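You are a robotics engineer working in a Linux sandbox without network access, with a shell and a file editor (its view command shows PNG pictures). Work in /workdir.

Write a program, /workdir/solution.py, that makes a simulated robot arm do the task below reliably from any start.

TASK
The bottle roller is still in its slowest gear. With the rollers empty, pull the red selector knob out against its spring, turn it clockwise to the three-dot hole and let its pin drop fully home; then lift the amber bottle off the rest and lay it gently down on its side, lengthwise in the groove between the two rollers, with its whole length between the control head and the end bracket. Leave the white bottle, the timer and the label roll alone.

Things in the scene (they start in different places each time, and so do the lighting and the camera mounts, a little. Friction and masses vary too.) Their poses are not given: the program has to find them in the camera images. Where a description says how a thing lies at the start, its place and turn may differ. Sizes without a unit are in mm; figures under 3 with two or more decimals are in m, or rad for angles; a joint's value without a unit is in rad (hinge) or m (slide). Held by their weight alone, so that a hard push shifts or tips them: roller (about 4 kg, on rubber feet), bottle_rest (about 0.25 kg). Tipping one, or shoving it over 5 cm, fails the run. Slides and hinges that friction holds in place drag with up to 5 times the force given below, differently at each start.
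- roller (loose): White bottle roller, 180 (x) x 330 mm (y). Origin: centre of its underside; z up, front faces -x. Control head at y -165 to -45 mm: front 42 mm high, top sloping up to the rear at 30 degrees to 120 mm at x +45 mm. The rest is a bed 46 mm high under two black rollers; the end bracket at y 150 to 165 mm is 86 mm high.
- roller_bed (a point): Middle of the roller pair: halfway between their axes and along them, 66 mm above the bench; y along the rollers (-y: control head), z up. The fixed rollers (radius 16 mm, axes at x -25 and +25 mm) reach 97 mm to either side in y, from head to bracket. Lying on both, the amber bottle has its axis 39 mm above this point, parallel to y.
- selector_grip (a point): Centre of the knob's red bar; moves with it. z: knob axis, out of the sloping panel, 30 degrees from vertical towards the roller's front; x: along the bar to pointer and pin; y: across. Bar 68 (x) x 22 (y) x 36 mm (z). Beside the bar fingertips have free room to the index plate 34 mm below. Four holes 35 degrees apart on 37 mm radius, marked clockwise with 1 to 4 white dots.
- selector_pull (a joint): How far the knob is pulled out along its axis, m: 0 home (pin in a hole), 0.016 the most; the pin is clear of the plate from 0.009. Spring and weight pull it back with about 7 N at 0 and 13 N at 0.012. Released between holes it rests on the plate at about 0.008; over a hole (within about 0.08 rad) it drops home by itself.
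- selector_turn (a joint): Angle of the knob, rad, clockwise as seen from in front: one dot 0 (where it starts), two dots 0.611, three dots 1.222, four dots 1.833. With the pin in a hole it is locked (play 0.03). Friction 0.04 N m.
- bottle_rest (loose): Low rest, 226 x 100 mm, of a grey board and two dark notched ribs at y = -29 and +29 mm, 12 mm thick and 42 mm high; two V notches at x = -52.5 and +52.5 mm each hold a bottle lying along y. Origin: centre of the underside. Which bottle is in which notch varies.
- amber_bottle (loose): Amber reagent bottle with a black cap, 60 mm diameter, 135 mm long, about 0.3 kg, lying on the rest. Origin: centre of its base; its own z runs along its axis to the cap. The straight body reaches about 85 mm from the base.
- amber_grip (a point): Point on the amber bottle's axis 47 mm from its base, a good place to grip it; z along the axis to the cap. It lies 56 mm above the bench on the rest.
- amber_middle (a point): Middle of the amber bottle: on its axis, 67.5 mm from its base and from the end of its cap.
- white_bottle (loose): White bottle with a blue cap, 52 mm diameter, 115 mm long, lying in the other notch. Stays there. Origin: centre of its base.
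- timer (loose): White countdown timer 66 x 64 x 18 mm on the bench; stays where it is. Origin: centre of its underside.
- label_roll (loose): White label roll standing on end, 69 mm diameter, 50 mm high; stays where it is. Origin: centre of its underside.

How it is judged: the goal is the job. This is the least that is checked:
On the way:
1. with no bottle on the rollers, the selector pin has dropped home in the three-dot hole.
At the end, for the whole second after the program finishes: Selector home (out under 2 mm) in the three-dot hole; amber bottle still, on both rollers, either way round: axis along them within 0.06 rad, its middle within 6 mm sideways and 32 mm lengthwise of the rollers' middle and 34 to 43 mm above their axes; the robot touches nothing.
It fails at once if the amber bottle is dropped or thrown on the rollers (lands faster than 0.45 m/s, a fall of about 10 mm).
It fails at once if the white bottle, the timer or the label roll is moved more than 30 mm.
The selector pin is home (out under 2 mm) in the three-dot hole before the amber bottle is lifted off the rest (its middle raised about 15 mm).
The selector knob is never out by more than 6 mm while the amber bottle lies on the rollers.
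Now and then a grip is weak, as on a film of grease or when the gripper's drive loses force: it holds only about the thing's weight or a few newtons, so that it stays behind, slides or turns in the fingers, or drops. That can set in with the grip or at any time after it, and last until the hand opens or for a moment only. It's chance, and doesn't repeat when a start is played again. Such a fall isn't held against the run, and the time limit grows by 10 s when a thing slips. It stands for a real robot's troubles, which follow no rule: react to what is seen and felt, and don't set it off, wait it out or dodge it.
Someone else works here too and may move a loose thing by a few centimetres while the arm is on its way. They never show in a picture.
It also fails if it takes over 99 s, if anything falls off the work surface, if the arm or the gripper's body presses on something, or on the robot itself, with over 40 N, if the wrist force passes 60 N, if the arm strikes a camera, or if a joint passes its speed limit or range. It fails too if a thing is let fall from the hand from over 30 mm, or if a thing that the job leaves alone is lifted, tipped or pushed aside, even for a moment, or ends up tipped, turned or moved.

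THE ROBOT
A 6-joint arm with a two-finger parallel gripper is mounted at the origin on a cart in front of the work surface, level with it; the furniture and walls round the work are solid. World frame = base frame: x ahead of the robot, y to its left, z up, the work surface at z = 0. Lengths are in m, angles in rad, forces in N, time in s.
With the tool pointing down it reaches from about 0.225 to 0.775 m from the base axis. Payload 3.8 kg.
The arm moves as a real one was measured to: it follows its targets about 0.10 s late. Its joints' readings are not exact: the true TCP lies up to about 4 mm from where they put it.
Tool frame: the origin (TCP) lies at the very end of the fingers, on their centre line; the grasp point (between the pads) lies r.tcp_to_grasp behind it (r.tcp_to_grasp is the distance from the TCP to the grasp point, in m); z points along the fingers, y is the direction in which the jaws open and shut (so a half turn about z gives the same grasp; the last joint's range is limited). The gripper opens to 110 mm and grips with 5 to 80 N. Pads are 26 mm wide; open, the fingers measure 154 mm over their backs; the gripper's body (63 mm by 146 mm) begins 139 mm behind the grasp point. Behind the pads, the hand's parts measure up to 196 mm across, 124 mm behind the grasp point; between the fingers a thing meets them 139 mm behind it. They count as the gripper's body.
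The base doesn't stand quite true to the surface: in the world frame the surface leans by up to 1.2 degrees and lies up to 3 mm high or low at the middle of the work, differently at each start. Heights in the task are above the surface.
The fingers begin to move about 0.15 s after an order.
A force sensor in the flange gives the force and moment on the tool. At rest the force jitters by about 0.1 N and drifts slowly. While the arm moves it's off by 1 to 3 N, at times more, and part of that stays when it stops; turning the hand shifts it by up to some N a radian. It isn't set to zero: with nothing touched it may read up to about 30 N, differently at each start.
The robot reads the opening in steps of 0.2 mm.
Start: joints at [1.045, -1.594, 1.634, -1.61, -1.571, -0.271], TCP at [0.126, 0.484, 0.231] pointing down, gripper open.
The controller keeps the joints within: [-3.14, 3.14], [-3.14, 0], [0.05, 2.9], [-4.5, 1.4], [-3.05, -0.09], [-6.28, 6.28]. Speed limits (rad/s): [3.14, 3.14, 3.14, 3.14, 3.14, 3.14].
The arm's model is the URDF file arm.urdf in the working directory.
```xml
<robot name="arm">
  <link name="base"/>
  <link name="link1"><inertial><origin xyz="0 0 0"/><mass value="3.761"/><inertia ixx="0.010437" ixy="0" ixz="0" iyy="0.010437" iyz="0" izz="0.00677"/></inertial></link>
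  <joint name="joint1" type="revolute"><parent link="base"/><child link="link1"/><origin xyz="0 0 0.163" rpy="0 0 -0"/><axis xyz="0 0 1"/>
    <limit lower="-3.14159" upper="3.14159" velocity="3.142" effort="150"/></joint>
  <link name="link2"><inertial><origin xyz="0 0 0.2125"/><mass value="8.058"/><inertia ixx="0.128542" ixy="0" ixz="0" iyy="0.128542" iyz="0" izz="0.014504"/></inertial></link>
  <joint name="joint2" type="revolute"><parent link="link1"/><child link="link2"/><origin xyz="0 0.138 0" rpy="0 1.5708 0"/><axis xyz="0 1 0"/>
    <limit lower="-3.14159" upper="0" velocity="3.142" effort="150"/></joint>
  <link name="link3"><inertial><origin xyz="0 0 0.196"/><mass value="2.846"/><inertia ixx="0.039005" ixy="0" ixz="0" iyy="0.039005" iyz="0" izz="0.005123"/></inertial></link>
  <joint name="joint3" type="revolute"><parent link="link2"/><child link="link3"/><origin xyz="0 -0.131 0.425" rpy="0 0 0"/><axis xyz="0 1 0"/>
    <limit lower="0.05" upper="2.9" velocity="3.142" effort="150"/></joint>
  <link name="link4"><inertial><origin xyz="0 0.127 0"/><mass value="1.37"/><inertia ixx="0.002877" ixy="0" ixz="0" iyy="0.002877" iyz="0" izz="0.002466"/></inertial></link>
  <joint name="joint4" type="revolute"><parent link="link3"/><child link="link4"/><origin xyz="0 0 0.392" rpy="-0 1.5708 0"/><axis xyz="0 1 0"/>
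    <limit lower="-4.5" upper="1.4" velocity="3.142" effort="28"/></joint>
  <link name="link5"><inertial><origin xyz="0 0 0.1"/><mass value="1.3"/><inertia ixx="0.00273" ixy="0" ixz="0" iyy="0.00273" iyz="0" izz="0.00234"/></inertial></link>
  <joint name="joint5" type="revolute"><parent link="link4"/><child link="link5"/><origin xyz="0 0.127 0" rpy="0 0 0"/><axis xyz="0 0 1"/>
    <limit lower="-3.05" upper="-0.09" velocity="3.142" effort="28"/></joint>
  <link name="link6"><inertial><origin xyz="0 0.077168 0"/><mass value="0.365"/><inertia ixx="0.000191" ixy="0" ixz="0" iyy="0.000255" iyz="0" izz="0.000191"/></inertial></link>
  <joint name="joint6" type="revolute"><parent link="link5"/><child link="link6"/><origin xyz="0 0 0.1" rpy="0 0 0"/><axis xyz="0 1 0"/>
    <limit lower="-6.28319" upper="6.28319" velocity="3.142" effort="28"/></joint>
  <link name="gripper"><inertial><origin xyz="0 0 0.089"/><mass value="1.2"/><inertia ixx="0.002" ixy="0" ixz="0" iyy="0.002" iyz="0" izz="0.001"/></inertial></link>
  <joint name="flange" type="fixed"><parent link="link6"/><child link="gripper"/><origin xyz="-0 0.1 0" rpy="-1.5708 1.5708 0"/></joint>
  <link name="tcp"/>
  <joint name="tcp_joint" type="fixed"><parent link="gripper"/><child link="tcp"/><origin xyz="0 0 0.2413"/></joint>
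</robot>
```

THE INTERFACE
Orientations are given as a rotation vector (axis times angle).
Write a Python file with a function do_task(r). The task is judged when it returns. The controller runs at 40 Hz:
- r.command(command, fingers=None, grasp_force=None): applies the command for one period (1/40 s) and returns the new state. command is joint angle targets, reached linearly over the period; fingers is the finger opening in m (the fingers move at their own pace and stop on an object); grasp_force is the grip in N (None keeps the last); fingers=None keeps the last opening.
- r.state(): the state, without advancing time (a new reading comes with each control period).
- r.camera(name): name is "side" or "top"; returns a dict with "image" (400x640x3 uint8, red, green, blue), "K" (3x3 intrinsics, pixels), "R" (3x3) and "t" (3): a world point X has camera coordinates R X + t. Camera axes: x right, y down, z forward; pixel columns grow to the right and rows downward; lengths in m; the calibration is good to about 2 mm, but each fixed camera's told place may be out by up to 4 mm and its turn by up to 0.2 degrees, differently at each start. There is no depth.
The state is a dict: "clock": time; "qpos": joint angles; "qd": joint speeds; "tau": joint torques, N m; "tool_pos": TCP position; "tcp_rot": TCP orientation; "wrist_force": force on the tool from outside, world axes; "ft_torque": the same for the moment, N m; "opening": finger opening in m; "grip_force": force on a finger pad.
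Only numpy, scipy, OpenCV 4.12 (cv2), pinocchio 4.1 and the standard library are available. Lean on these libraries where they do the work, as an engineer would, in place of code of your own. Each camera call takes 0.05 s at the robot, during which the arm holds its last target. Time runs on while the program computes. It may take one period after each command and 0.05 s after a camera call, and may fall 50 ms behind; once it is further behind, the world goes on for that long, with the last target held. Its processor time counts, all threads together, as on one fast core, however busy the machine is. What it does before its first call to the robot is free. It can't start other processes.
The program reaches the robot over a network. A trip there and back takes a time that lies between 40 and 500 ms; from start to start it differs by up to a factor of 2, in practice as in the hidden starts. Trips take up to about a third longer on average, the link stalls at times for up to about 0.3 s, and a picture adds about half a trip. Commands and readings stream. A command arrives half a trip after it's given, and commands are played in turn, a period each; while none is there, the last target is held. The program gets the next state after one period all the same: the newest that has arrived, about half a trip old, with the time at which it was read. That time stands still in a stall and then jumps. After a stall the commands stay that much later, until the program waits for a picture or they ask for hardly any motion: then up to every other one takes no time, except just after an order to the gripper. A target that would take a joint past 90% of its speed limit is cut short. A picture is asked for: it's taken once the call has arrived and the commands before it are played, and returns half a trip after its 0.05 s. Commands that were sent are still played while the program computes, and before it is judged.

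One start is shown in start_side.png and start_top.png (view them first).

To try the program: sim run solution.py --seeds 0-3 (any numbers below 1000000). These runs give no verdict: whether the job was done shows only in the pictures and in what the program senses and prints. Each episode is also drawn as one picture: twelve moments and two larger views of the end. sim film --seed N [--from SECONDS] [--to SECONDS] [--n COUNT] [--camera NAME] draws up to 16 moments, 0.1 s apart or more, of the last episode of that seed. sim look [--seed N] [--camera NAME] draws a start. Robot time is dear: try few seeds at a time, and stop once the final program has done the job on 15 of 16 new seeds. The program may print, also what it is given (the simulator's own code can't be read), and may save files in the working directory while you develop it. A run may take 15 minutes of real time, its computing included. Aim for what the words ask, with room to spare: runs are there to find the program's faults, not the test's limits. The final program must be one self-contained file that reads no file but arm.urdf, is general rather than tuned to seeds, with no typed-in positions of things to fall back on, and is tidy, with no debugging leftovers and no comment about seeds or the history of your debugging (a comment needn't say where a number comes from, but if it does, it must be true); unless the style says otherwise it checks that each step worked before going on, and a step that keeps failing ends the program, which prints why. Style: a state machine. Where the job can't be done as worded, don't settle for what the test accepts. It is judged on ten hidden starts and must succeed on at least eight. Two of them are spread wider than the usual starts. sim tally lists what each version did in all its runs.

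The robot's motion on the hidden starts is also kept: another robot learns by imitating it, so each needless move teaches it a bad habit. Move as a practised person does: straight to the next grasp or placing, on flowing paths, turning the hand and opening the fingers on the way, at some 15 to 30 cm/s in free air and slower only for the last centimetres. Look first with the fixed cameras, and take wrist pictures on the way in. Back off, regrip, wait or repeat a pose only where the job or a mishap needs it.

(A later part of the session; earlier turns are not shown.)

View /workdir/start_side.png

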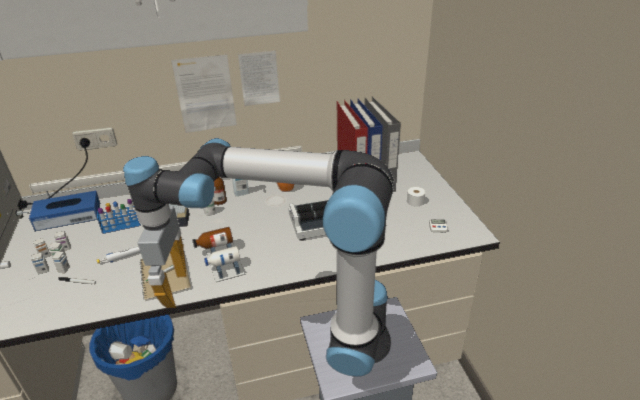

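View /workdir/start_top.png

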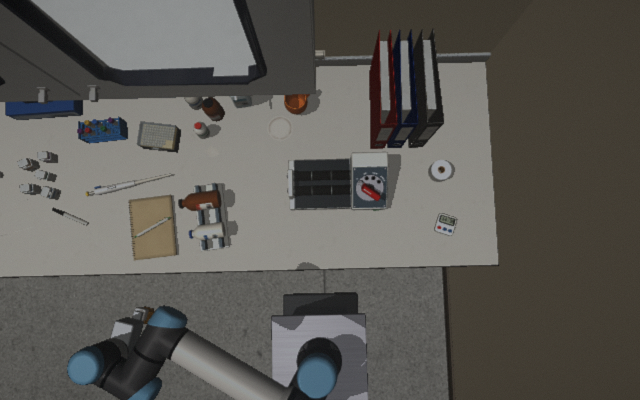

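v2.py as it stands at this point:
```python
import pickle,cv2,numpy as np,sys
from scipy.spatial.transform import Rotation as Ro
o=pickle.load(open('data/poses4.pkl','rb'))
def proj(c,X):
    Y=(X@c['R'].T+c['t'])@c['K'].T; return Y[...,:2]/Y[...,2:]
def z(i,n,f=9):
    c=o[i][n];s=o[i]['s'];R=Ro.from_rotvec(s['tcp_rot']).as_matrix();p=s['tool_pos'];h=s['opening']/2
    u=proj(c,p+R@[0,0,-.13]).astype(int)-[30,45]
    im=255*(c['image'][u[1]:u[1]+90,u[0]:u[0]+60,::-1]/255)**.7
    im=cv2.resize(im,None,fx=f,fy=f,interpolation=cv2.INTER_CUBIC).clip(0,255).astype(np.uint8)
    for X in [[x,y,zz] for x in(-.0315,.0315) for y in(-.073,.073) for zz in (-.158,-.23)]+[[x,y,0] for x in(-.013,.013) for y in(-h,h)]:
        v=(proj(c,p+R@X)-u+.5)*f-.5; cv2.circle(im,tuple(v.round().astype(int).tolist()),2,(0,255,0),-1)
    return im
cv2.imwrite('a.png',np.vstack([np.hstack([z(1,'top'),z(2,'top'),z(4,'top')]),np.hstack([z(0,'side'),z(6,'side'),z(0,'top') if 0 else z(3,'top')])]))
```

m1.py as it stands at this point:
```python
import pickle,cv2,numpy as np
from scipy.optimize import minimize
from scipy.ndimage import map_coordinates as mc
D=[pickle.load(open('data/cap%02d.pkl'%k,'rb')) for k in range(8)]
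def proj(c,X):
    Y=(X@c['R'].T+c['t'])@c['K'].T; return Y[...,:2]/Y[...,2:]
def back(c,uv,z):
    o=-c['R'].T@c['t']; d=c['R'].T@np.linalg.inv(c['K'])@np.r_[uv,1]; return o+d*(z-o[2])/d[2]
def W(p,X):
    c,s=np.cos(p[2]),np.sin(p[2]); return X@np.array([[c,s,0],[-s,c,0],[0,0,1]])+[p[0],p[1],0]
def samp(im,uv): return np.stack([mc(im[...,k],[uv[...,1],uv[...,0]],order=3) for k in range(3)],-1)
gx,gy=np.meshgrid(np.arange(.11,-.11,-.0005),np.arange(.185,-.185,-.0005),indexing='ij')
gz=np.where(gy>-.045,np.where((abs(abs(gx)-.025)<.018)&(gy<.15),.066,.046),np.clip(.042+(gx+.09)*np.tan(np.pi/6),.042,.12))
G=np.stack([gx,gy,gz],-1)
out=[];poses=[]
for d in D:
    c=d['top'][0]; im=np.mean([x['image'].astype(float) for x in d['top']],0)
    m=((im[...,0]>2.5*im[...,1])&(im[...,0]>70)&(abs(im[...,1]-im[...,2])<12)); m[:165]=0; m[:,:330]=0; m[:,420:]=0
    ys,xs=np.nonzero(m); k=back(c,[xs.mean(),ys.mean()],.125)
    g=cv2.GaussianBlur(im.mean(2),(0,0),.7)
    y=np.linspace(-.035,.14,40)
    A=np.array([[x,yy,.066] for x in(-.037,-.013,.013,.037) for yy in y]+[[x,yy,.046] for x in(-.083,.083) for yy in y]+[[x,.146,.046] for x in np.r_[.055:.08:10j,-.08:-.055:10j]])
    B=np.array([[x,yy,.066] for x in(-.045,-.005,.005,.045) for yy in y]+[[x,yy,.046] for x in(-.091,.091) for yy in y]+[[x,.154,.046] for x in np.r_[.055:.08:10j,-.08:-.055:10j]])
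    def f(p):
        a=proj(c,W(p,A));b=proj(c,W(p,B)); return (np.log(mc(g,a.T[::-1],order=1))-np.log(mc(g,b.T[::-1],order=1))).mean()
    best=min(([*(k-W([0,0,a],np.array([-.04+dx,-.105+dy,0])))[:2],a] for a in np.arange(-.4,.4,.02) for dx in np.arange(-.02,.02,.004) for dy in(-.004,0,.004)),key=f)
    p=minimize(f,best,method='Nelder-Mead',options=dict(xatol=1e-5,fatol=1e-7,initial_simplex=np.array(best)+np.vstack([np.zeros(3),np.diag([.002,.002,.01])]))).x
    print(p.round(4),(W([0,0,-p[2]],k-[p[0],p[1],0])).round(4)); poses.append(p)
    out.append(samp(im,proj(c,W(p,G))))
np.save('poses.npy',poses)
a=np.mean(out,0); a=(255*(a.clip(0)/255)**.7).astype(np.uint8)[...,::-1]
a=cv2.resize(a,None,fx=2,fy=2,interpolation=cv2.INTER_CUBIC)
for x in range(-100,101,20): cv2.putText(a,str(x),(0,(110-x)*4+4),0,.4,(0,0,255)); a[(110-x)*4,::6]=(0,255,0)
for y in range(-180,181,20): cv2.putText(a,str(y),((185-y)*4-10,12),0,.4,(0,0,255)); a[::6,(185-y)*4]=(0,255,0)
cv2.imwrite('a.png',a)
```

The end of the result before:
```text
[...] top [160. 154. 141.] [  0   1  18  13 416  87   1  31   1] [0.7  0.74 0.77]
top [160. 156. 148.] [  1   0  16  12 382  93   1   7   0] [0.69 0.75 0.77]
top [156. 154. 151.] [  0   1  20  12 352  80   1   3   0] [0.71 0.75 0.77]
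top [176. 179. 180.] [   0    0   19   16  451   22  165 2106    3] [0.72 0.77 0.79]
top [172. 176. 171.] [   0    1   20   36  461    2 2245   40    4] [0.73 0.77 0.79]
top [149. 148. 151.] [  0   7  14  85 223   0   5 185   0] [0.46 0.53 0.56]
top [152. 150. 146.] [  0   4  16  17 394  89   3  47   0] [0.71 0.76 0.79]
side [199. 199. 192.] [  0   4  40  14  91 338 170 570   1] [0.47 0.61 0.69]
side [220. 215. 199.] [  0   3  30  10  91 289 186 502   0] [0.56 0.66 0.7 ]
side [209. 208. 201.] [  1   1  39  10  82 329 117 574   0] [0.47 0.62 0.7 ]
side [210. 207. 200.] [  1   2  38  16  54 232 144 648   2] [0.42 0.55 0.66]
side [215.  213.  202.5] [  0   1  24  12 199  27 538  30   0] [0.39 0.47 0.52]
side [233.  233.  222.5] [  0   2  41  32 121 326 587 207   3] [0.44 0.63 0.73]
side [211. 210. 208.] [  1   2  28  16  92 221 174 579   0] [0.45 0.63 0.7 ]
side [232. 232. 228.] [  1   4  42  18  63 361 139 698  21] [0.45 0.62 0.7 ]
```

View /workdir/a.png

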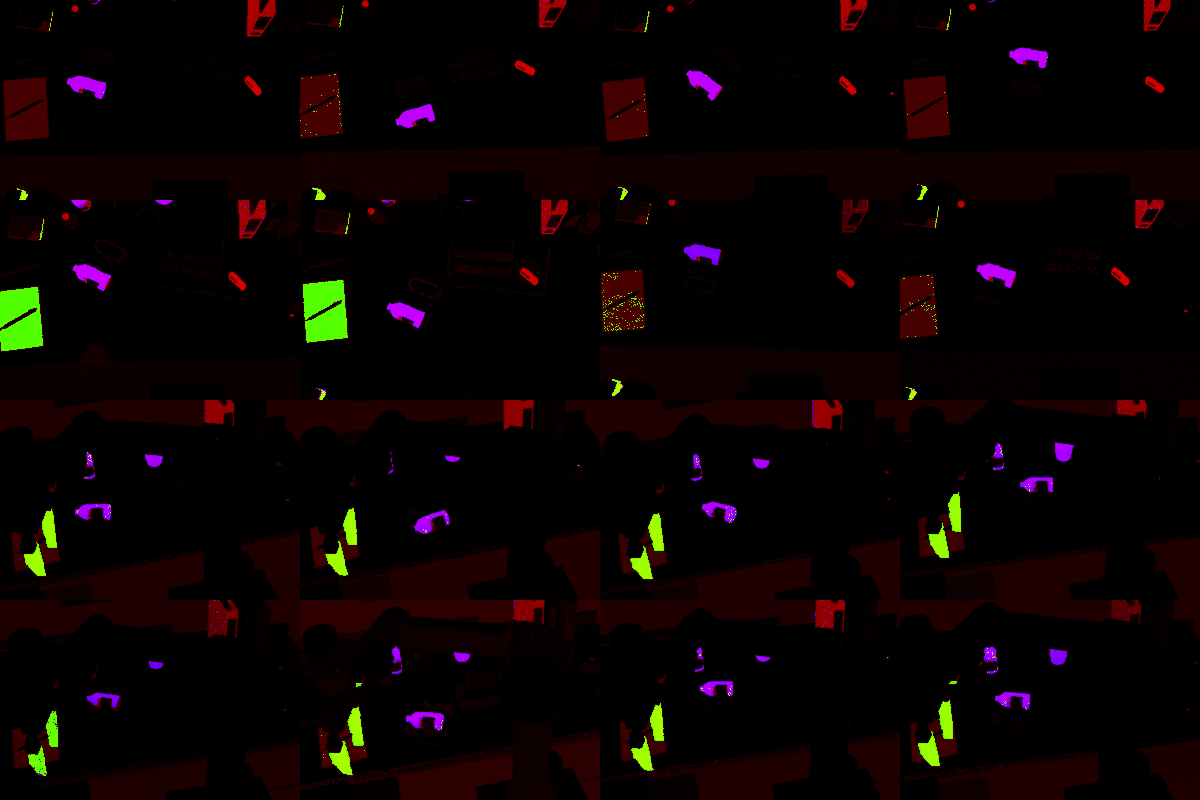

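```bash
cd /workdir; cat > p1.py <<'E'
"""Shift the bottle roller to its third gear, then lay the amber bottle on its rollers.

Things are found by fitting the outlines of simple solids to the pictures of the two fixed
cameras. Each camera is registered to the arm by fitting the fingers in the same way.
Contacts are made under force feedback. The job itself is the state machine in class Job.
"""
from collections import namedtuple
from itertools import product

import cv2
import numpy as np
import pinocchio as pin
from scipy.interpolate import BSpline
from scipy.optimize import least_squares
from scipy.spatial.transform import Rotation

cv2.setNumThreads(1)

DT = 1 / 40
UP = np.array([0.0, 0.0, 1.0])


def pose(position=(0, 0, 0), yaw=0.0, pitch=0.0):
    return pin.SE3(pin.rpy.rpyToMatrix(0.0, pitch, yaw), np.array(position, float))


def transform(frame, points):
    return points @ frame.rotation.T + frame.translation


def box(xs, ys, zs):
    return np.array(list(product(xs, ys, zs)), float)


def rings(profile, axis):
    """Vertices of a solid of revolution about a coordinate axis, from (place, radius) pairs."""
    turn = np.linspace(0, 2 * np.pi, 32, endpoint=False)
    points = [np.c_[np.full(len(turn), s), r * np.cos(turn), r * np.sin(turn)] for s, r in profile]
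    return np.roll(np.vstack(points), axis, axis=1)


# ---------------------------------------------------------------------------- shapes

# A convex piece of a thing: its vertices, its colour class, and which points of its
# outline are true edges in a picture.
Part = namedtuple("Part", "vertices colour usable", defaults=[lambda p: np.full(len(p), True)])

# Roller. Parameters: x, y, z, yaw.
PANEL = pose((-0.0225, -0.105, 0.081), pitch=-np.pi / 6)     # x up the slope, z out of it
PLATE_TOP = 0.003
BAR_HEIGHT = PLATE_TOP + 0.034
ONE_DOT = np.radians(52.5)                                   # from the panel's x axis
HOLE_STEP = np.radians(35)
THIRD_GEAR = 2 * HOLE_STEP
GROOVE = np.array([0.0, 0.0525, 0.105])                      # middle of the bottle on the rollers
ROLLER = [
    Part(box((-0.084, 0.084), (-0.043, 0.1475), [0.046]), "dark",
         lambda p: (p[:, 1] > -0.035) & (abs(p[:, 0]) > 0.056)),
    *(Part(rings([(-0.045, 0.016), (0.15, 0.016)], 1) + (x, 0, 0.066), "dark",
           lambda p: abs(p[:, 1] - GROOVE[1]) < 0.085) for x in (-0.025, 0.025)),
    Part(transform(PANEL, box((-0.073, 0.073), (-0.056, 0.056), [0.001])), "dark"),
    Part(transform(PANEL, rings([(PLATE_TOP, 0.046)], 2)), "light"),
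]

# Selector bar, about its centre. Parameters: turn, pull.
BAR = [Part(box((-0.034, 0.034), (-0.011, 0.011), (-0.018, 0.018)), "red")]

# Amber bottle, about its grip point, x towards the cap. Parameters: x, y, z, yaw, pitch.
BOTTLE_DIAMETER = 0.060
GRIP_TO_MIDDLE = 0.0205
HEIGHT_ON_REST = 0.056
BOTTLE = [
    Part(rings([(-0.047, 0.028), (-0.044, 0.030), (0.040, 0.030), (0.052, 0.0265),
                (0.062, 0.020), (0.070, 0.013)], 0), "amber", lambda p: p[:, 0] < 0.066),
    Part(rings([(0.079, 0.014), (0.088, 0.014)], 0), "dark", lambda p: p[:, 0] > 0.082),
]


def roller_frame(x):
    return pose(x[:3], x[3])


def bar_frame(roller, turn, pull=0.0):
    return roller_frame(roller) * PANEL * pose((0, 0, BAR_HEIGHT + pull), ONE_DOT - turn)


def bottle_frame(x):
    return pose(x[:3], x[3], x[4])


FT=[.001,.022,.013,0.]
def finger_parts(opening):
    """The two wedge-shaped fingers, in the tool frame."""
    inner = opening / 2
    wedge = np.vstack([box((-FT[2], FT[2]), (inner, inner + FT[0]), [FT[3]]),
                       box((-0.013, 0.013), (inner, inner + FT[1]), [-0.09])])
    return [Part(wedge * (1, side, 1), "orange", lambda p: p[:, 2] > -0.07) for side in (1, -1)]


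HAND_BODY = box((-0.032, 0.032), (-0.098, 0.098), (-0.24, -0.12))
# Capsules round the arm's links: joint number, both ends in its frame, radius.
LINKS = [(1, (0, 0, -0.16), (0, 0, 0.02), 0.075), (2, (0, -0.14, 0), (0, 0.02, 0), 0.075),
         (2, (0, 0, 0), (0, 0, 0.425), 0.056), (3, (0, 0, 0), (0, 0.155, 0), 0.07),
         (3, (0, 0, 0), (0, 0, 0.392), 0.047), (4, (0, -0.03, 0), (0, 0.127, 0), 0.05),
         (5, (0, 0, -0.03), (0, 0, 0.1), 0.05), (6, (0, -0.03, 0), (0, 0.1, 0), 0.05)]


# ---------------------------------------------------------------------------- kinematics

class Kinematics:
    def __init__(self):
        self.model = pin.buildModelFromUrdf("arm.urdf")
        self.data = self.model.createData()
        self.tcp = self.model.getFrameId("tcp")

    def forward(self, q):
        pin.framesForwardKinematics(self.model, self.data, q)
        return self.data.oMf[self.tcp].copy()

    def inverse(self, goal, q):
        """Joint angles near q that put the tool at goal, or None if out of reach."""
        for _ in range(60):
            error = pin.log6(self.forward(q).actInv(goal)).vector
            if abs(error).max() < 1e-6:
                inside = (q > self.model.lowerPositionLimit + 0.05) & (q < self.model.upperPositionLimit - 0.05)
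                return q if inside.all() else None
            jacobian = pin.computeFrameJacobian(self.model, self.data, q, self.tcp)
            step = np.linalg.lstsq(jacobian, error, rcond=1e-4)[0]
            q = q + step / max(1.0, abs(step).max() / 0.3)
        return None

    def capsules(self, q):
        self.forward(q)
        return [(transform(self.data.oMi[j], np.array([a, b], float)), radius) for j, a, b, radius in LINKS]


# ---------------------------------------------------------------------------- vision

def ramp(value, low, high):
    return np.clip((value - low) / (high - low), 0, 1)


def membership(colour, rgb):
    """How well white-balanced pixels belong to a colour class, from 0 to 1."""
    red, green, blue = np.moveaxis(rgb, -1, 0)
    if colour in ("dark", "light"):
        light = ramp((red + green + blue) / 3, 0.0, 0.9)
        return light if colour == "light" else 1 - light
    low, high = {"red": (-0.25, 0.15), "amber": (0.16, 0.53), "orange": (0.5, 0.85)}[colour]
    hue = (green - blue) / np.maximum(red - blue, 1e-3)
    saturation = (red - blue) / (abs(red) + 0.08)
    return ramp(saturation, 0.25, 0.45) * ramp(hue, low - 0.04, low + 0.04) * ramp(hue, high + 0.04, high - 0.04)


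def fill_hull(image, pixels, value):
    cv2.fillConvexPoly(image, cv2.convexHull(np.round(pixels * 16).astype(np.int32)), value, shift=4)


class Camera:
    """A fixed camera, with the pixel shift that makes it agree with the arm's readings."""

    def __init__(self, shot):
        self.matrix = shot["K"] @ np.c_[shot["R"], shot["t"]]
        self.focal = shot["K"][0, 0]
        self.size = shot["image"].shape[:2]
        self.shift = np.zeros(2)

    def project(self, points):
        h = points @ self.matrix[:, :3].T + self.matrix[:, 3]
        return h[..., :2] / h[..., 2:] + self.shift

    def locate(self, pixel, height):
        """The point at the given height that is seen at a pixel."""
        a = self.matrix[:2] - np.outer(pixel - self.shift, self.matrix[2])
        return np.append(np.linalg.solve(a[:, :2], -a[:, 2] * height - a[:, 3]), height)

    def hidden_by(self, capsules, solids):
        mask = np.zeros(self.size, np.uint8)
        for ends, radius in capsules:
            depth = (ends @ self.matrix[2, :3] + self.matrix[2, 3]).min()
            a, b = np.round(self.project(ends)).astype(int).tolist()
            cv2.line(mask, a, b, 1, int(2 * radius * self.focal / depth) + 2)
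        for vertices in solids:
            fill_hull(mask, self.project(vertices), 1)
        return cv2.dilate(mask, np.ones((5, 5), np.uint8))


class View:
    """One white-balanced picture, and the pixels in it that the robot hides."""

    def __init__(self, camera, image, kinematics, state):
        self.camera = camera
        self.tool = kinematics.forward(state["qpos"])
        self.fingers = finger_parts(state["opening"])
        capsules, body = kinematics.capsules(state["qpos"]), [transform(self.tool, HAND_BODY)]
        self.behind_arm = camera.hidden_by(capsules, body)
        self.hidden = camera.hidden_by(capsules, body + [transform(self.tool, f.vertices) for f in self.fingers])

        bench = camera.project(box(np.linspace(0.38, 0.75, 16), np.linspace(-0.45, 0.45, 30), [0]))
        samples = self.at(image, bench)[self.at(self.hidden, bench) == 0].astype(np.float32)
        brightness = samples.sum(axis=1)
        white = np.median(samples[brightness >= np.median(brightness)], axis=0)
        black = np.float32(0.7 * np.percentile(image[::4, ::4].min(axis=2), 0.3))
        self.rgb = (image - black) / (white - black)

    @staticmethod
    def at(image, pixels):
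        column, row = np.round(pixels).astype(int).T
        return image[row.clip(0, image.shape[0] - 1), column.clip(0, image.shape[1] - 1)]

    def outline(self, part, frame):
        """Usable points of a part's outline, in its own frame, and their outward image normals."""
        pixels = self.camera.project(transform(frame, part.vertices))
        hull = cv2.convexHull(pixels.astype(np.float32), returnPoints=False).ravel()
        hull = np.append(hull, hull[0])
        sides = np.diff(pixels[hull], axis=0)
        lengths = np.linalg.norm(sides, axis=1) + 1e-9
        arc = np.append(0, lengths.cumsum())
        places = np.arange(0.5, arc[-1], 1.0)
        points = np.column_stack([np.interp(places, arc, c) for c in part.vertices[hull].T])
        normals = (sides[:, ::-1] * (1, -1) / lengths[:, None])[np.searchsorted(arc, places) - 1]
        keep = part.usable(points)
        return points[keep], normals[keep]

    def find_edges(self, pixels, normals, colour, reach):
        """Offsets along the normals to where the colour class ends, and which were found."""
        step, span = 0.25, 5
        offsets = np.arange(-reach - span * step, reach + (span + 0.5) * step, step)
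        grid = (pixels[:, None] + offsets[:, None] * normals[:, None]).astype(np.float32)
        profile = cv2.remap(self.rgb, grid, None, cv2.INTER_CUBIC, borderMode=cv2.BORDER_REPLICATE)
        member = membership(colour, profile)
        drop = member[:, :-2 * span] - member[:, 2 * span:]
        slope = np.linalg.norm(profile[:, span + 2:2 - span] - profile[:, span - 2:-2 - span], axis=2)
        least_drop = 0.08 if colour in ("dark", "light") else 0.4
        peak = (slope[:, 1:-1] >= slope[:, :-2]) & (slope[:, 1:-1] > slope[:, 2:])
        score = slope[:, 1:-1] * peak * (drop[:, 1:-1] > least_drop)
        rows, best = np.arange(len(pixels)), score.argmax(axis=1)
        before, top, after = (slope[rows, best + k] for k in range(3))
        fraction = 0.5 * (after - before) / np.maximum(2 * top - before - after, 1e-6)
        return offsets[span + 1 + best] + step * fraction, score[rows, best] > 0.04


# share: the part of the visible outline that lies on edges; count: the number of such points.
Fit = namedtuple("Fit", "x share count")
EDGE_NOISE = 0.4   # pixels


def fit_outline(parts, frame_of, views, start, spread, prior=None, mask="hidden", reaches=(3.0, 1.5, 1.25)):
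    """Refine the parameters of frame_of(x) until the parts' outlines lie on edges in the views.

    spread is how far each parameter is expected to be from the prior (by default the start).
    """
    x, spread = np.array(start, float), np.array(spread, float)
    prior = x.copy() if prior is None else np.array(prior, float)
    for reach in reaches:
        frame, matches, visible = frame_of(x), [], 0
        for view in views:
            found = []
            for part in parts:
                points, normals = view.outline(part, frame)
                pixels = view.camera.project(transform(frame, points))
                seen = view.at(getattr(view, mask), pixels) == 0
                if seen.any():
                    points, normals, pixels = points[seen], normals[seen], pixels[seen]
                    offsets, ok = view.find_edges(pixels, normals, part.colour, reach)
                    found.append(np.c_[points, normals, (pixels * normals).sum(axis=1) + offsets][ok])
                    visible += len(points)
            matches.append(np.vstack(found or [np.empty((0, 6))]))

        def misses(x):
            frame = frame_of(x)
            return np.concatenate([(v.camera.project(transform(frame, m[:, :3])) * m[:, 3:5]).sum(axis=1) - m[:, 5]
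                                   for v, m in zip(views, matches)])

        def residuals(u):
            scaled = misses(prior + u * spread) / (EDGE_NOISE * reach / reaches[-1])
            return np.append(0.5 * np.sign(scaled) * np.sqrt(np.log1p(scaled ** 2)), u)

        u = least_squares(residuals, (x - prior) / spread, method="lm", xtol=1e-3, ftol=1e-3).x
        x = prior + u * spread
    count = int((abs(misses(x)) < 2 * EDGE_NOISE).sum())
    global DBG; DBG=(matches,misses(x))
    return Fit(x, count / max(visible, 1), count)


def search(view, parts, height, yaws, corner_a, corner_b):
    """Best match of a thing's silhouette, with its origin in a rectangle: x, y, z, yaw."""
    camera = view.camera
    region = camera.project(box(*zip(corner_a, corner_b), [height]))
    centre = np.append(np.add(corner_a, corner_b) / 2, height)
    origin = camera.project(centre)
    drawings = [[camera.project(transform(pose(centre, yaw), p.vertices)) - origin for p in parts] for yaw in yaws]
    half = np.ceil(abs(np.vstack([p for d in drawings for p in d])).max(axis=0)).astype(int) + 5
    low, high = np.floor(region.min(axis=0)).astype(int), np.ceil(region.max(axis=0)).astype(int)
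    window = np.ix_(*(np.arange(low[k] - half[k], high[k] + half[k] + 1).clip(0, camera.size[1 - k] - 1) for k in (1, 0)))
    colour = parts[0].colour
    member = membership(colour, view.rgb[window])
    evidence = ramp(member, 0.3, 0.6) * 2 - 1 if colour == "dark" else member - 0.2
    evidence = (evidence * (view.hidden[window] == 0)).astype(np.float32)
    best = (-np.inf, None)
    for yaw, drawing in zip(yaws, drawings):
        template = np.zeros(2 * half[::-1] + 1, np.float32)
        for part, pixels in zip(parts, drawing):
            fill_hull(template, pixels + half, float(part.colour == colour))
        template = 2 * template - cv2.dilate(template, np.ones((9, 9), np.uint8))
        _, score, _, place = cv2.minMaxLoc(cv2.matchTemplate(evidence, template, cv2.TM_CCORR))
        if score > best[0]:
            best = (score, np.append(camera.locate(low + place, height), yaw))
    return best[1]


def register(view):
    """Shift the view's camera so that the fingers appear where the arm's readings put them."""
    camera, tcp = view.camera, view.tool.translation
    across = np.linalg.svd(camera.matrix[:2, :3] - np.outer(camera.project(tcp), camera.matrix[2, :3]))[2][:2]
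    fit = fit_outline(view.fingers, lambda x: pose(x @ across) * view.tool, [view], (0, 0), (0.006, 0.006),
                      mask="behind_arm", reaches=(5.0, 3.0, 1.5, 1.25))
    if fit.count >= 20 and fit.share > 0.4:
        camera.shift = camera.shift + camera.project(tcp + fit.x @ across) - camera.project(tcp)
    return fit
E
cat > t1.py <<'E'
import pickle,time,sys
import p1; from p1 import *
np.set_printoptions(precision=4,suppress=True,linewidth=170)
K=Kinematics()
def draw(v,items,c,w=110,h=75,f=5):
    u=np.round(v.camera.project(c)).astype(int)-[w//2,h//2]
    im=(v.rgb[...,::-1].clip(0,1.2)/1.2)**.7*255; im=im*(1-.25*v.hidden[...,None]*np.array([1,0,1]))
    im=cv2.resize(im[u[1]:u[1]+h,u[0]:u[0]+w],None,fx=f,fy=f,interpolation=cv2.INTER_CUBIC).clip(0,255).astype(np.uint8)
    for parts,fr in items:
        for p in parts:
            P,N=v.outline(p,fr)
            for q in (v.camera.project(transform(fr,P))-u+.5)*f-.5: cv2.circle(im,tuple(q.round().astype(int).tolist()),1,(0,255,0),-1)
    return im
def mk(c,s): return View(Camera(c),c['image'],K,s)
if __name__=='__main__':
  D=[pickle.load(open('data/cap%02d.pkl'%k,'rb')) for k in range(8)]
  A=[];B=[]
  for d in D:
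    t0=time.time();T=mk(d['top'][0],d['s']);S=mk(d['side'][0],d['s']);t1=time.time()
    x=search(T,ROLLER,0,np.arange(-.9,.91,.09),(.38,-.35),(.78,.25));t2=time.time()
    r=fit_outline(ROLLER,roller_frame,[T],x,(.02,.02,1e-4,.1));t3=time.time()
    k=fit_outline(BAR,lambda x:bar_frame(r.x,*x),[T],(0,0),(.2,.01))
    x=search(T,BOTTLE,.056,np.arange(0,6.28,.17),(.3,-.4),(.76,.55));t4=time.time()
    b=fit_outline(BOTTLE,bottle_frame,[T],np.r_[x,0],(.02,.02,1e-4,.2,1e-3))
    g=register(S)
    bs=fit_outline(BOTTLE,bottle_frame,[S],b.x,(.02,.02,1e-4,.2,1e-3),reaches=(5,3,1.5,1.25))
    print(r,k,'\n ',b,bs,'\n ',g,S.camera.shift,np.diff([t0,t1,t2,t3,t4,time.time()]))
    A.append(draw(T,[(ROLLER,roller_frame(r.x)),(BAR,bar_frame(r.x,*k.x))],r.x[:3]+[0,0,.06],w=120,f=4))
    B.append(np.hstack([draw(T,[(BOTTLE,bottle_frame(b.x))],b.x[:3],60,50),draw(S,[(BOTTLE,bottle_frame(bs.x))],bs.x[:3],60,50),draw(S,[(S.fingers,S.tool)],S.tool.translation+[0,0,.02],40,50)]))
  cv2.imwrite('a.png',np.vstack([np.hstack(A[i:i+3]) for i in (0,3,5)]));cv2.imwrite('b.png',np.vstack([np.hstack(B[i:i+2]) for i in (0,2,4,6)]))
E
OMP_NUM_THREADS=1 python3 t1.py
```

View /workdir/a.png

View /workdir/b.png

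```text
Fit(x=array([ 0.5977, -0.1082, -0.    , -0.1921]), share=0.9128113879003559, count=513) Fit(x=array([ 0.0883, -0.0022]), share=0.6612903225806451, count=41) 
  Fit(x=array([0.5363, 0.3362, 0.056 , 1.2987, 0.    ]), share=0.83, count=83) Fit(x=array([0.5353, 0.3321, 0.056 , 1.2858, 0.    ]), share=0.7634408602150538, count=71) 
  Fit(x=array([0.0046, 0.0022]), share=0.5394736842105263, count=41) [-1.2349  1.5192] [0.0268 0.0293 0.0143 0.0445 0.019 ]
Fit(x=array([ 0.5843, -0.0203, -0.    ,  0.1866]), share=0.7900355871886121, count=444) Fit(x=array([ 0.1164, -0.0037]), share=0.6129032258064516, count=38) 
  Fit(x=array([ 0.4154,  0.2189,  0.056 ,  1.8314, -0.    ]), share=0.82, count=82) Fit(x=array([ 0.4146,  0.2126,  0.056 ,  1.835 , -0.    ]), share=0.8210526315789474, count=78) 
  Fit(x=array([-0.0026, -0.001 ]), share=0.6527777777777778, count=47) [ 0.7428 -0.8039] [0.0103 0.0272 0.0125 0.0424 0.0181]
Fit(x=array([ 0.572 , -0.1036, -0.    , -0.1636]), share=0.8713768115942029, count=481) Fit(x=array([ 0.0239, -0.0044]), share=0.6065573770491803, count=37) 
  Fit(x=array([ 0.5335,  0.2735,  0.056 ,  0.9131, -0.    ]), share=0.7448979591836735, count=73) Fit(x=array([ 0.5256,  0.2694,  0.056 ,  0.8943, -0.    ]), share=0.7934782608695652, count=73) 
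  Fit(x=array([ 0.0047, -0.008 ]), share=0.6363636363636364, count=42) [-3.0697 -1.6109] [0.0074 0.0263 0.0113 0.0444 0.0178]
Fit(x=array([ 0.5545, -0.1158, -0.    ,  0.0357]), share=0.9064748201438849, count=504) Fit(x=array([-0.0236,  0.01  ]), share=0.6612903225806451, count=41) 
  Fit(x=array([0.6197, 0.1832, 0.056 , 1.3797, 0.    ]), share=0.826530612244898, count=81) Fit(x=array([ 0.6157,  0.1844,  0.056 ,  1.3882, -0.    ]), share=0.8255813953488372, count=71) 
  Fit(x=array([-0.0014, -0.0027]), share=0.5569620253164557, count=44) [ 0.1007 -1.1108] [0.0077 0.0254 0.0113 0.0447 0.0183]
Fit(x=array([ 0.6119, -0.0776, -0.    , -0.1643]), share=0.8716577540106952, count=489) Fit(x=array([ 0.0736, -0.0004]), share=0.6129032258064516, count=38) 
  Fit(x=array([0.5852, 0.296 , 0.056 , 1.0849, 0.    ]), share=0.8282828282828283, count=82) Fit(x=array([0.5847, 0.296 , 0.056 , 1.0856, 0.    ]), share=0.5340909090909091, count=47) 
  Fit(x=array([0.0009, 0.0003]), share=0.5555555555555556, count=40) [-0.2437  0.2665] [0.0062 0.0253 0.0118 0.0448 0.0178]
Fit(x=array([ 0.6049, -0.044 , -0.    , -0.0848]), share=0.8874773139745916, count=489) Fit(x=array([ 0.0869, -0.0023]), share=0.5737704918032787, count=35) 
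  Fit(x=array([ 0.4375,  0.2599,  0.056 ,  1.1476, -0.    ]), share=0.826530612244898, count=81) Fit(x=array([0.4356, 0.2572, 0.056 , 1.1337, 0.    ]), share=0.7263157894736842, count=69) 
  Fit(x=array([ 0.0013, -0.0043]), share=0.5675675675675675, count=42) [-1.2003 -1.1539] [0.0068 0.0258 0.0109 0.0435 0.017 ]
Fit(x=array([ 0.5911, -0.1009,  0.    , -0.042 ]), share=0.7422867513611615, count=409) Fit(x=array([ 0.0672, -0.002 ]), share=0.6229508196721312, count=38) 
  Fit(x=array([ 0.6239,  0.2758,  0.056 ,  1.3701, -0.    ]), share=0.4742268041237113, count=46) Fit(x=array([ 0.6165,  0.2643,  0.056 ,  1.3562, -0.    ]), share=0.8160919540229885, count=71) 
  Fit(x=array([ 0.0003, -0.0062]), share=0.5846153846153846, count=38) [-1.1265 -1.946 ] [0.0073 0.0235 0.0142 0.0428 0.02  ]
Fit(x=array([ 0.5963, -0.0326,  0.    , -0.1083]), share=0.8540925266903915, count=480) Fit(x=array([ 0.0861, -0.0014]), share=0.5967741935483871, count=37) 
  Fit(x=array([0.5589, 0.2646, 0.056 , 1.2275, 0.    ]), share=0.8118811881188119, count=82) Fit(x=array([0.5583, 0.2602, 0.056 , 1.205 , 0.    ]), share=0.8222222222222222, count=74) 
  Fit(x=array([ 0.0035, -0.0032]), share=0.6233766233766234, count=48) [-1.7301 -0.5079] [0.0067 0.0251 0.0116 0.0442 0.0178]
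```

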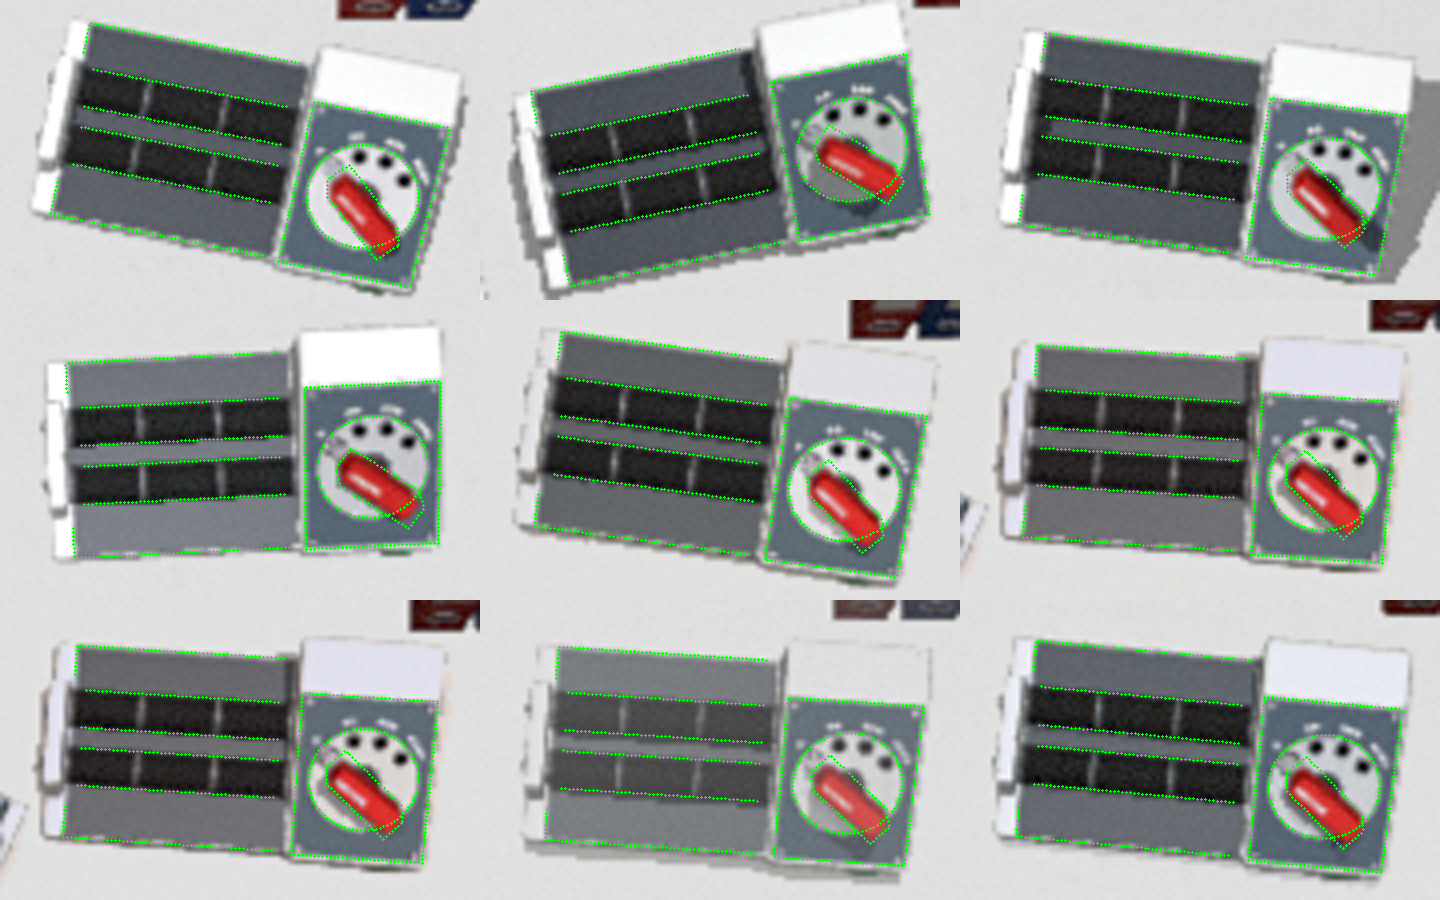

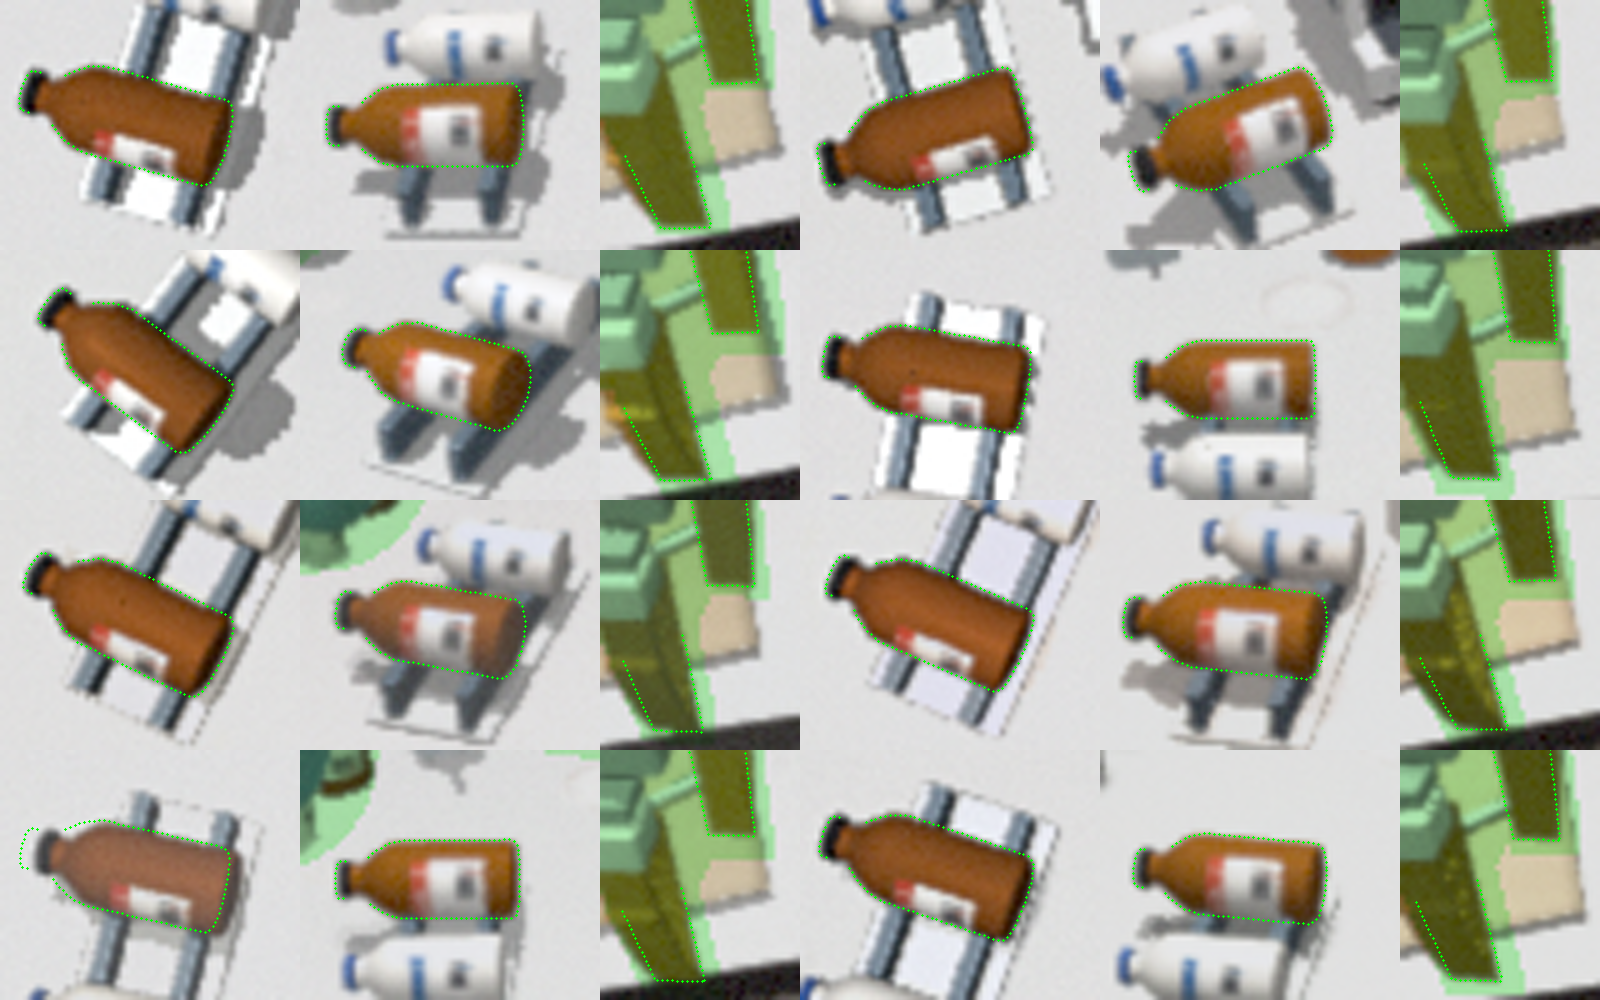

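```bash
cd /workdir; python3 - <<'E'
s=open('p1.py').read()
s=s.replace('''    low, high = {"red": (-0.25, 0.15), "amber": (0.16, 0.53), "orange": (0.5, 0.85)}[colour]
''','''    low, high, pale = {"red": (-0.25, 0.14, 0.22), "amber": (0.12, 0.54, 0.14), "orange": (0.48, 0.85, 0.24)}[colour]
''').replace("return ramp(saturation, 0.25, 0.45) *","return ramp(saturation, pale, pale + 0.18) *")
open('p1.py','w').write(s)
E
cat > t2.py <<'E'
from t1 import *
from scipy.optimize import minimize
D=[pickle.load(open('data/cap%02d.pkl'%k,'rb')) for k in range(8)]
O=pickle.load(open('data/poses4.pkl','rb'))
T=[mk(d['top'][0],d['s']) for d in D];S=[mk(d['side'][0],d['s']) for d in D]
R=[fit_outline(ROLLER,roller_frame,[t],search(t,ROLLER,0,np.arange(-.9,.91,.09),(.38,-.35),(.78,.25)),(.02,.02,1e-4,.1)).x for t in T]
def sc(f): return np.exp(-p1.DBG[1]**2/.32).sum()/max(f.count/max(f.share,1e-3),1)
def opt(name,f,x0,st):
    x0=np.array(x0,float); r=minimize(lambda x:-f(x*1e-3),x0,method='Nelder-Mead',options=dict(maxfev=220,initial_simplex=x0+np.vstack([0*x0,st*np.eye(len(x0))]))); print(name,f(x0*1e-3),r.x.round(1),-r.fun); return r.x*1e-3
def bar(p): return [Part(np.vstack([box((-p[0],p[0]),(-p[1]+p[4],p[1]-p[4]),(p[2],p[3])),box((-p[0]+p[4],p[0]-p[4]),(-p[1],p[1]),(p[2],p[3]))]),'red')]
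p=opt('bar',lambda p:np.mean([sc(fit_outline(bar(p),lambda x:bar_frame(r,*x),[t],(0,0),(.1,1e-4),reaches=(2,1.25))) for t,r in zip(T,R)]),[32,10,-10,17,3],2)
for t,r in zip(T,R): print(fit_outline(bar(p),lambda x:bar_frame(r,*x),[t],(0,0),(.2,.01)))
B=[fit_outline(BOTTLE,bottle_frame,[t],np.r_[search(t,BOTTLE,.056,np.arange(0,6.28,.17),(.3,-.4),(.76,.55)),0],(.02,.02,1e-4,.2,1e-3)) for t in T]; print([round(b.share,2) for b in B])
BS=[fit_outline(BOTTLE,bottle_frame,[t],b.x,(.02,.02,1e-4,.2,1e-3),reaches=(5,3,1.5,1.25)) for t,b in zip(S,B)]; print([round(b.share,2) for b in BS])
def bot(p): return [Part(rings([(-0.047,p[0]-.002),(-0.044,p[0]),(p[1],p[0]),(0.052,p[2]),(0.062,p[3]),(0.070,p[4])],0),"amber",lambda p:p[:,0]<0.066),Part(rings([(0.079,p[5]),(p[6],p[5])],0),"dark",lambda p:p[:,0]>0.082)]
opt('bottle',lambda p:np.mean([sc(fit_outline(bot(p),bottle_frame,[t],b.x,(.02,.02,1e-4,.2,1e-3),reaches=(1.25,))) for t,b in zip(T+S,B+BS)]),[30,40,26.5,20,13,14,88],1.5)
F=[(mk(O[i]['top'],O[i]['s']),O[i]['s']) for i in(1,2,3,4,1,2,3,4)]+[(s,d['s']) for s,d in zip(S,D)]
def fin(p):
    p1.FT[:]=p; o=[]
    for v,s in F:
        v.fingers=finger_parts(s['opening']); v.camera.shift=np.zeros(2); o.append(sc(register(v)))
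    return np.mean(o)
p=opt('finger',fin,[1,26,13,0],2); fin(p)
for v,s in F: print(v.camera.shift,register(v).share)
for v,s in F: v.hidden=v.behind_arm
cv2.imwrite('a.png',np.hstack([draw(v,[(v.fingers,v.tool)],v.tool.translation,50,50,8) for v,s in F[:4]]))
E
OMP_NUM_THREADS=1 python3 t2.py
```

View /workdir/a.png

```text
bar 0.7154247836665873 [33.9 10.8 -9.9 12.5  4.3] 0.8216963040065268
Fit(x=array([ 0.0086, -0.0003]), share=0.9818181818181818, count=54)
Fit(x=array([ 0.0283, -0.001 ]), share=0.9454545454545454, count=52)
Fit(x=array([ 0.0189, -0.0001]), share=0.8545454545454545, count=47)
Fit(x=array([0.0026, 0.0013]), share=0.8, count=44)
Fit(x=array([-0.0205, -0.0007]), share=0.9636363636363636, count=53)
Fit(x=array([-0.0175, -0.0005]), share=0.9818181818181818, count=54)
Fit(x=array([-0.0085, -0.0005]), share=0.9629629629629629, count=52)
Fit(x=array([-0.0262,  0.0002]), share=0.9464285714285714, count=53)
[0.86, 0.86, 0.77, 0.85, 0.86, 0.86, 0.7, 0.85]
[0.81, 0.86, 0.82, 0.87, 0.76, 0.77, 0.85, 0.86]
bottle 0.7137576026411823 [30.  41.  28.  18.1 13.3 15.4 86.9] 0.7422535146664067
finger 0.47478675773589707 [  2.7  38.6  12.2 -18.6] 0.8031041965073241
[0. 0.] 0.9473684210526315
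[0. 0.] 1.0
[0. 0.] 1.0
[ 0.1697 -0.8616] 0.9583333333333334
[0. 0.] 0.9473684210526315
[0. 0.] 1.0
[0. 0.] 1.0
[ 0.1697 -0.8616] 0.9583333333333334
[0.1473 5.7398] 0.9242424242424242
[2.0157 3.5035] 1.0
[-1.6403  2.752 ] 0.9107142857142857
[1.3043 3.6018] 0.9710144927536232
[0.8406 4.9293] 0.967741935483871
[0.3491 3.4066] 0.9552238805970149
[0.1753 2.491 ] 0.9833333333333333
[-0.487   4.1394] 0.8805970149253731
```

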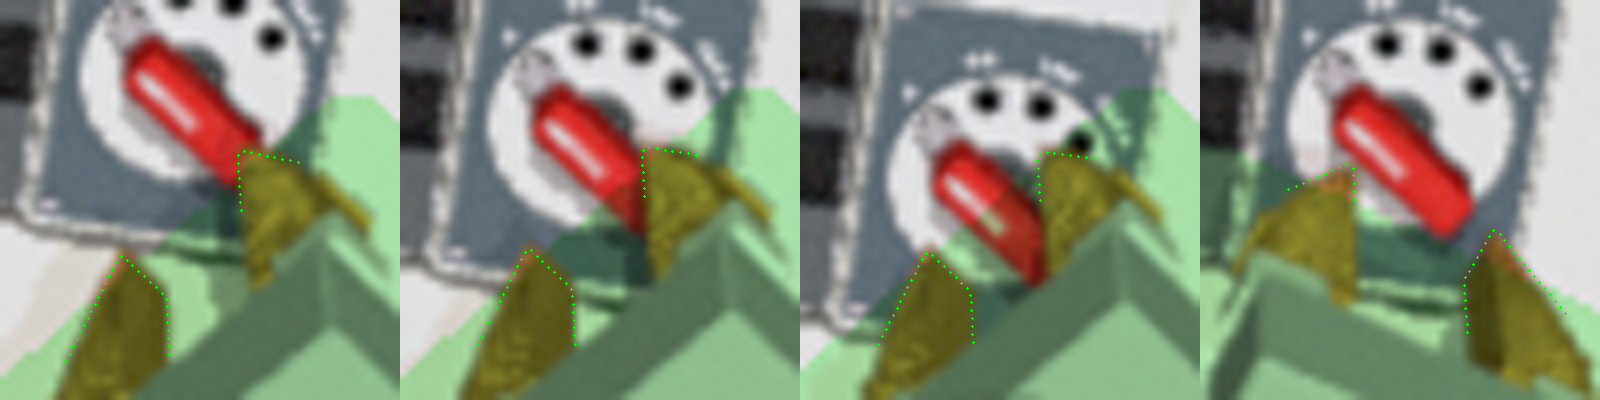

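```bash
cd /workdir; python3 - <<'E'
s=open('p1.py').read()
s=s.replace('''HAND_BODY = box((-0.032, 0.032), (-0.098, 0.098), (-0.24, -0.12))
''','''def hand_solids(opening):
    """The gripper's body and the carriers of its fingers, in the tool frame."""
    carrier = box((-0.016, 0.016), (opening / 2, opening / 2 + 0.043), (-0.16, -0.125))
    return [box((-0.028, 0.028), (-0.073, 0.073), (-0.24, -0.158)), carrier, carrier * (1, -1, 1)]


''')
s=s.replace('''        capsules, body = kinematics.capsules(state["qpos"]), [transform(self.tool, HAND_BODY)]
''','''        capsules = kinematics.capsules(state["qpos"])
        body = [transform(self.tool, solid) for solid in hand_solids(state["opening"])]
''').replace("cv2.dilate(mask, np.ones((5, 5), np.uint8))","cv2.dilate(mask, np.ones((3, 3), np.uint8))")
s=s.replace('''BAR = [Part(box((-0.034, 0.034), (-0.011, 0.011), (-0.018, 0.018)), "red")]''','''BAR = [Part(np.vstack([box((-0.034, 0.034), (-0.0065, 0.0065), (-0.010, 0.0125)),
                       box((-0.030, 0.030), (-0.011, 0.011), (-0.010, 0.0125))]), "red")]''')
s=s.replace('''(0.040, 0.030), (0.052, 0.0265),
                (0.062, 0.020), (0.070, 0.013)]''','''(0.041, 0.030), (0.052, 0.027),
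                (0.062, 0.019), (0.070, 0.013)]''').replace("[(0.079, 0.014), (0.088, 0.014)]","[(0.079, 0.015), (0.0875, 0.015)]")
s=s.replace("FT=[.001,.022,.013,0.]","FT=[.001,.022,.013,.013]").replace("[FT[3]]","[0.0]").replace("box((-0.013, 0.013), (inner, inner + FT[1])","box((-FT[3], FT[3]), (inner, inner + FT[1])")
open('p1.py','w').write(s)
s=open('t2.py').read().split('\n')
s=[l for l in s if not any(k in l for k in ['bar(','bot(','BOTTLE'])]
open('t2.py','w').write('\n'.join(s).replace('[1,26,13,0],2','[2,30,12,13],3'))
E
OMP_NUM_THREADS=1 python3 t2.py
```

View /workdir/a.png

```text
finger 0.5325303059956281 [ 4.6 43.  12.3 12.7] 0.808387009489776
[0.154  1.5692] 0.96
[0.3298 1.4121] 0.9787234042553191
[0.2546 1.3721] 0.9555555555555556
[0.2901 1.6207] 1.0
[0.154  1.5692] 0.96
[0.3298 1.4121] 0.9787234042553191
[0.2546 1.3721] 0.9555555555555556
[0.2901 1.6207] 1.0
[-1.1248  1.0156] 0.93
[ 0.818  -1.0777] 0.96875
[-2.854  -1.4247] 0.7872340425531915
[ 0.2897 -1.4689] 0.970873786407767
[-0.2229  0.1252] 0.9468085106382979
[-0.9122 -1.0621] 0.9175257731958762
[-0.9761 -2.199 ] 0.9130434782608695
[-1.6641 -0.7931] 0.8514851485148515
```

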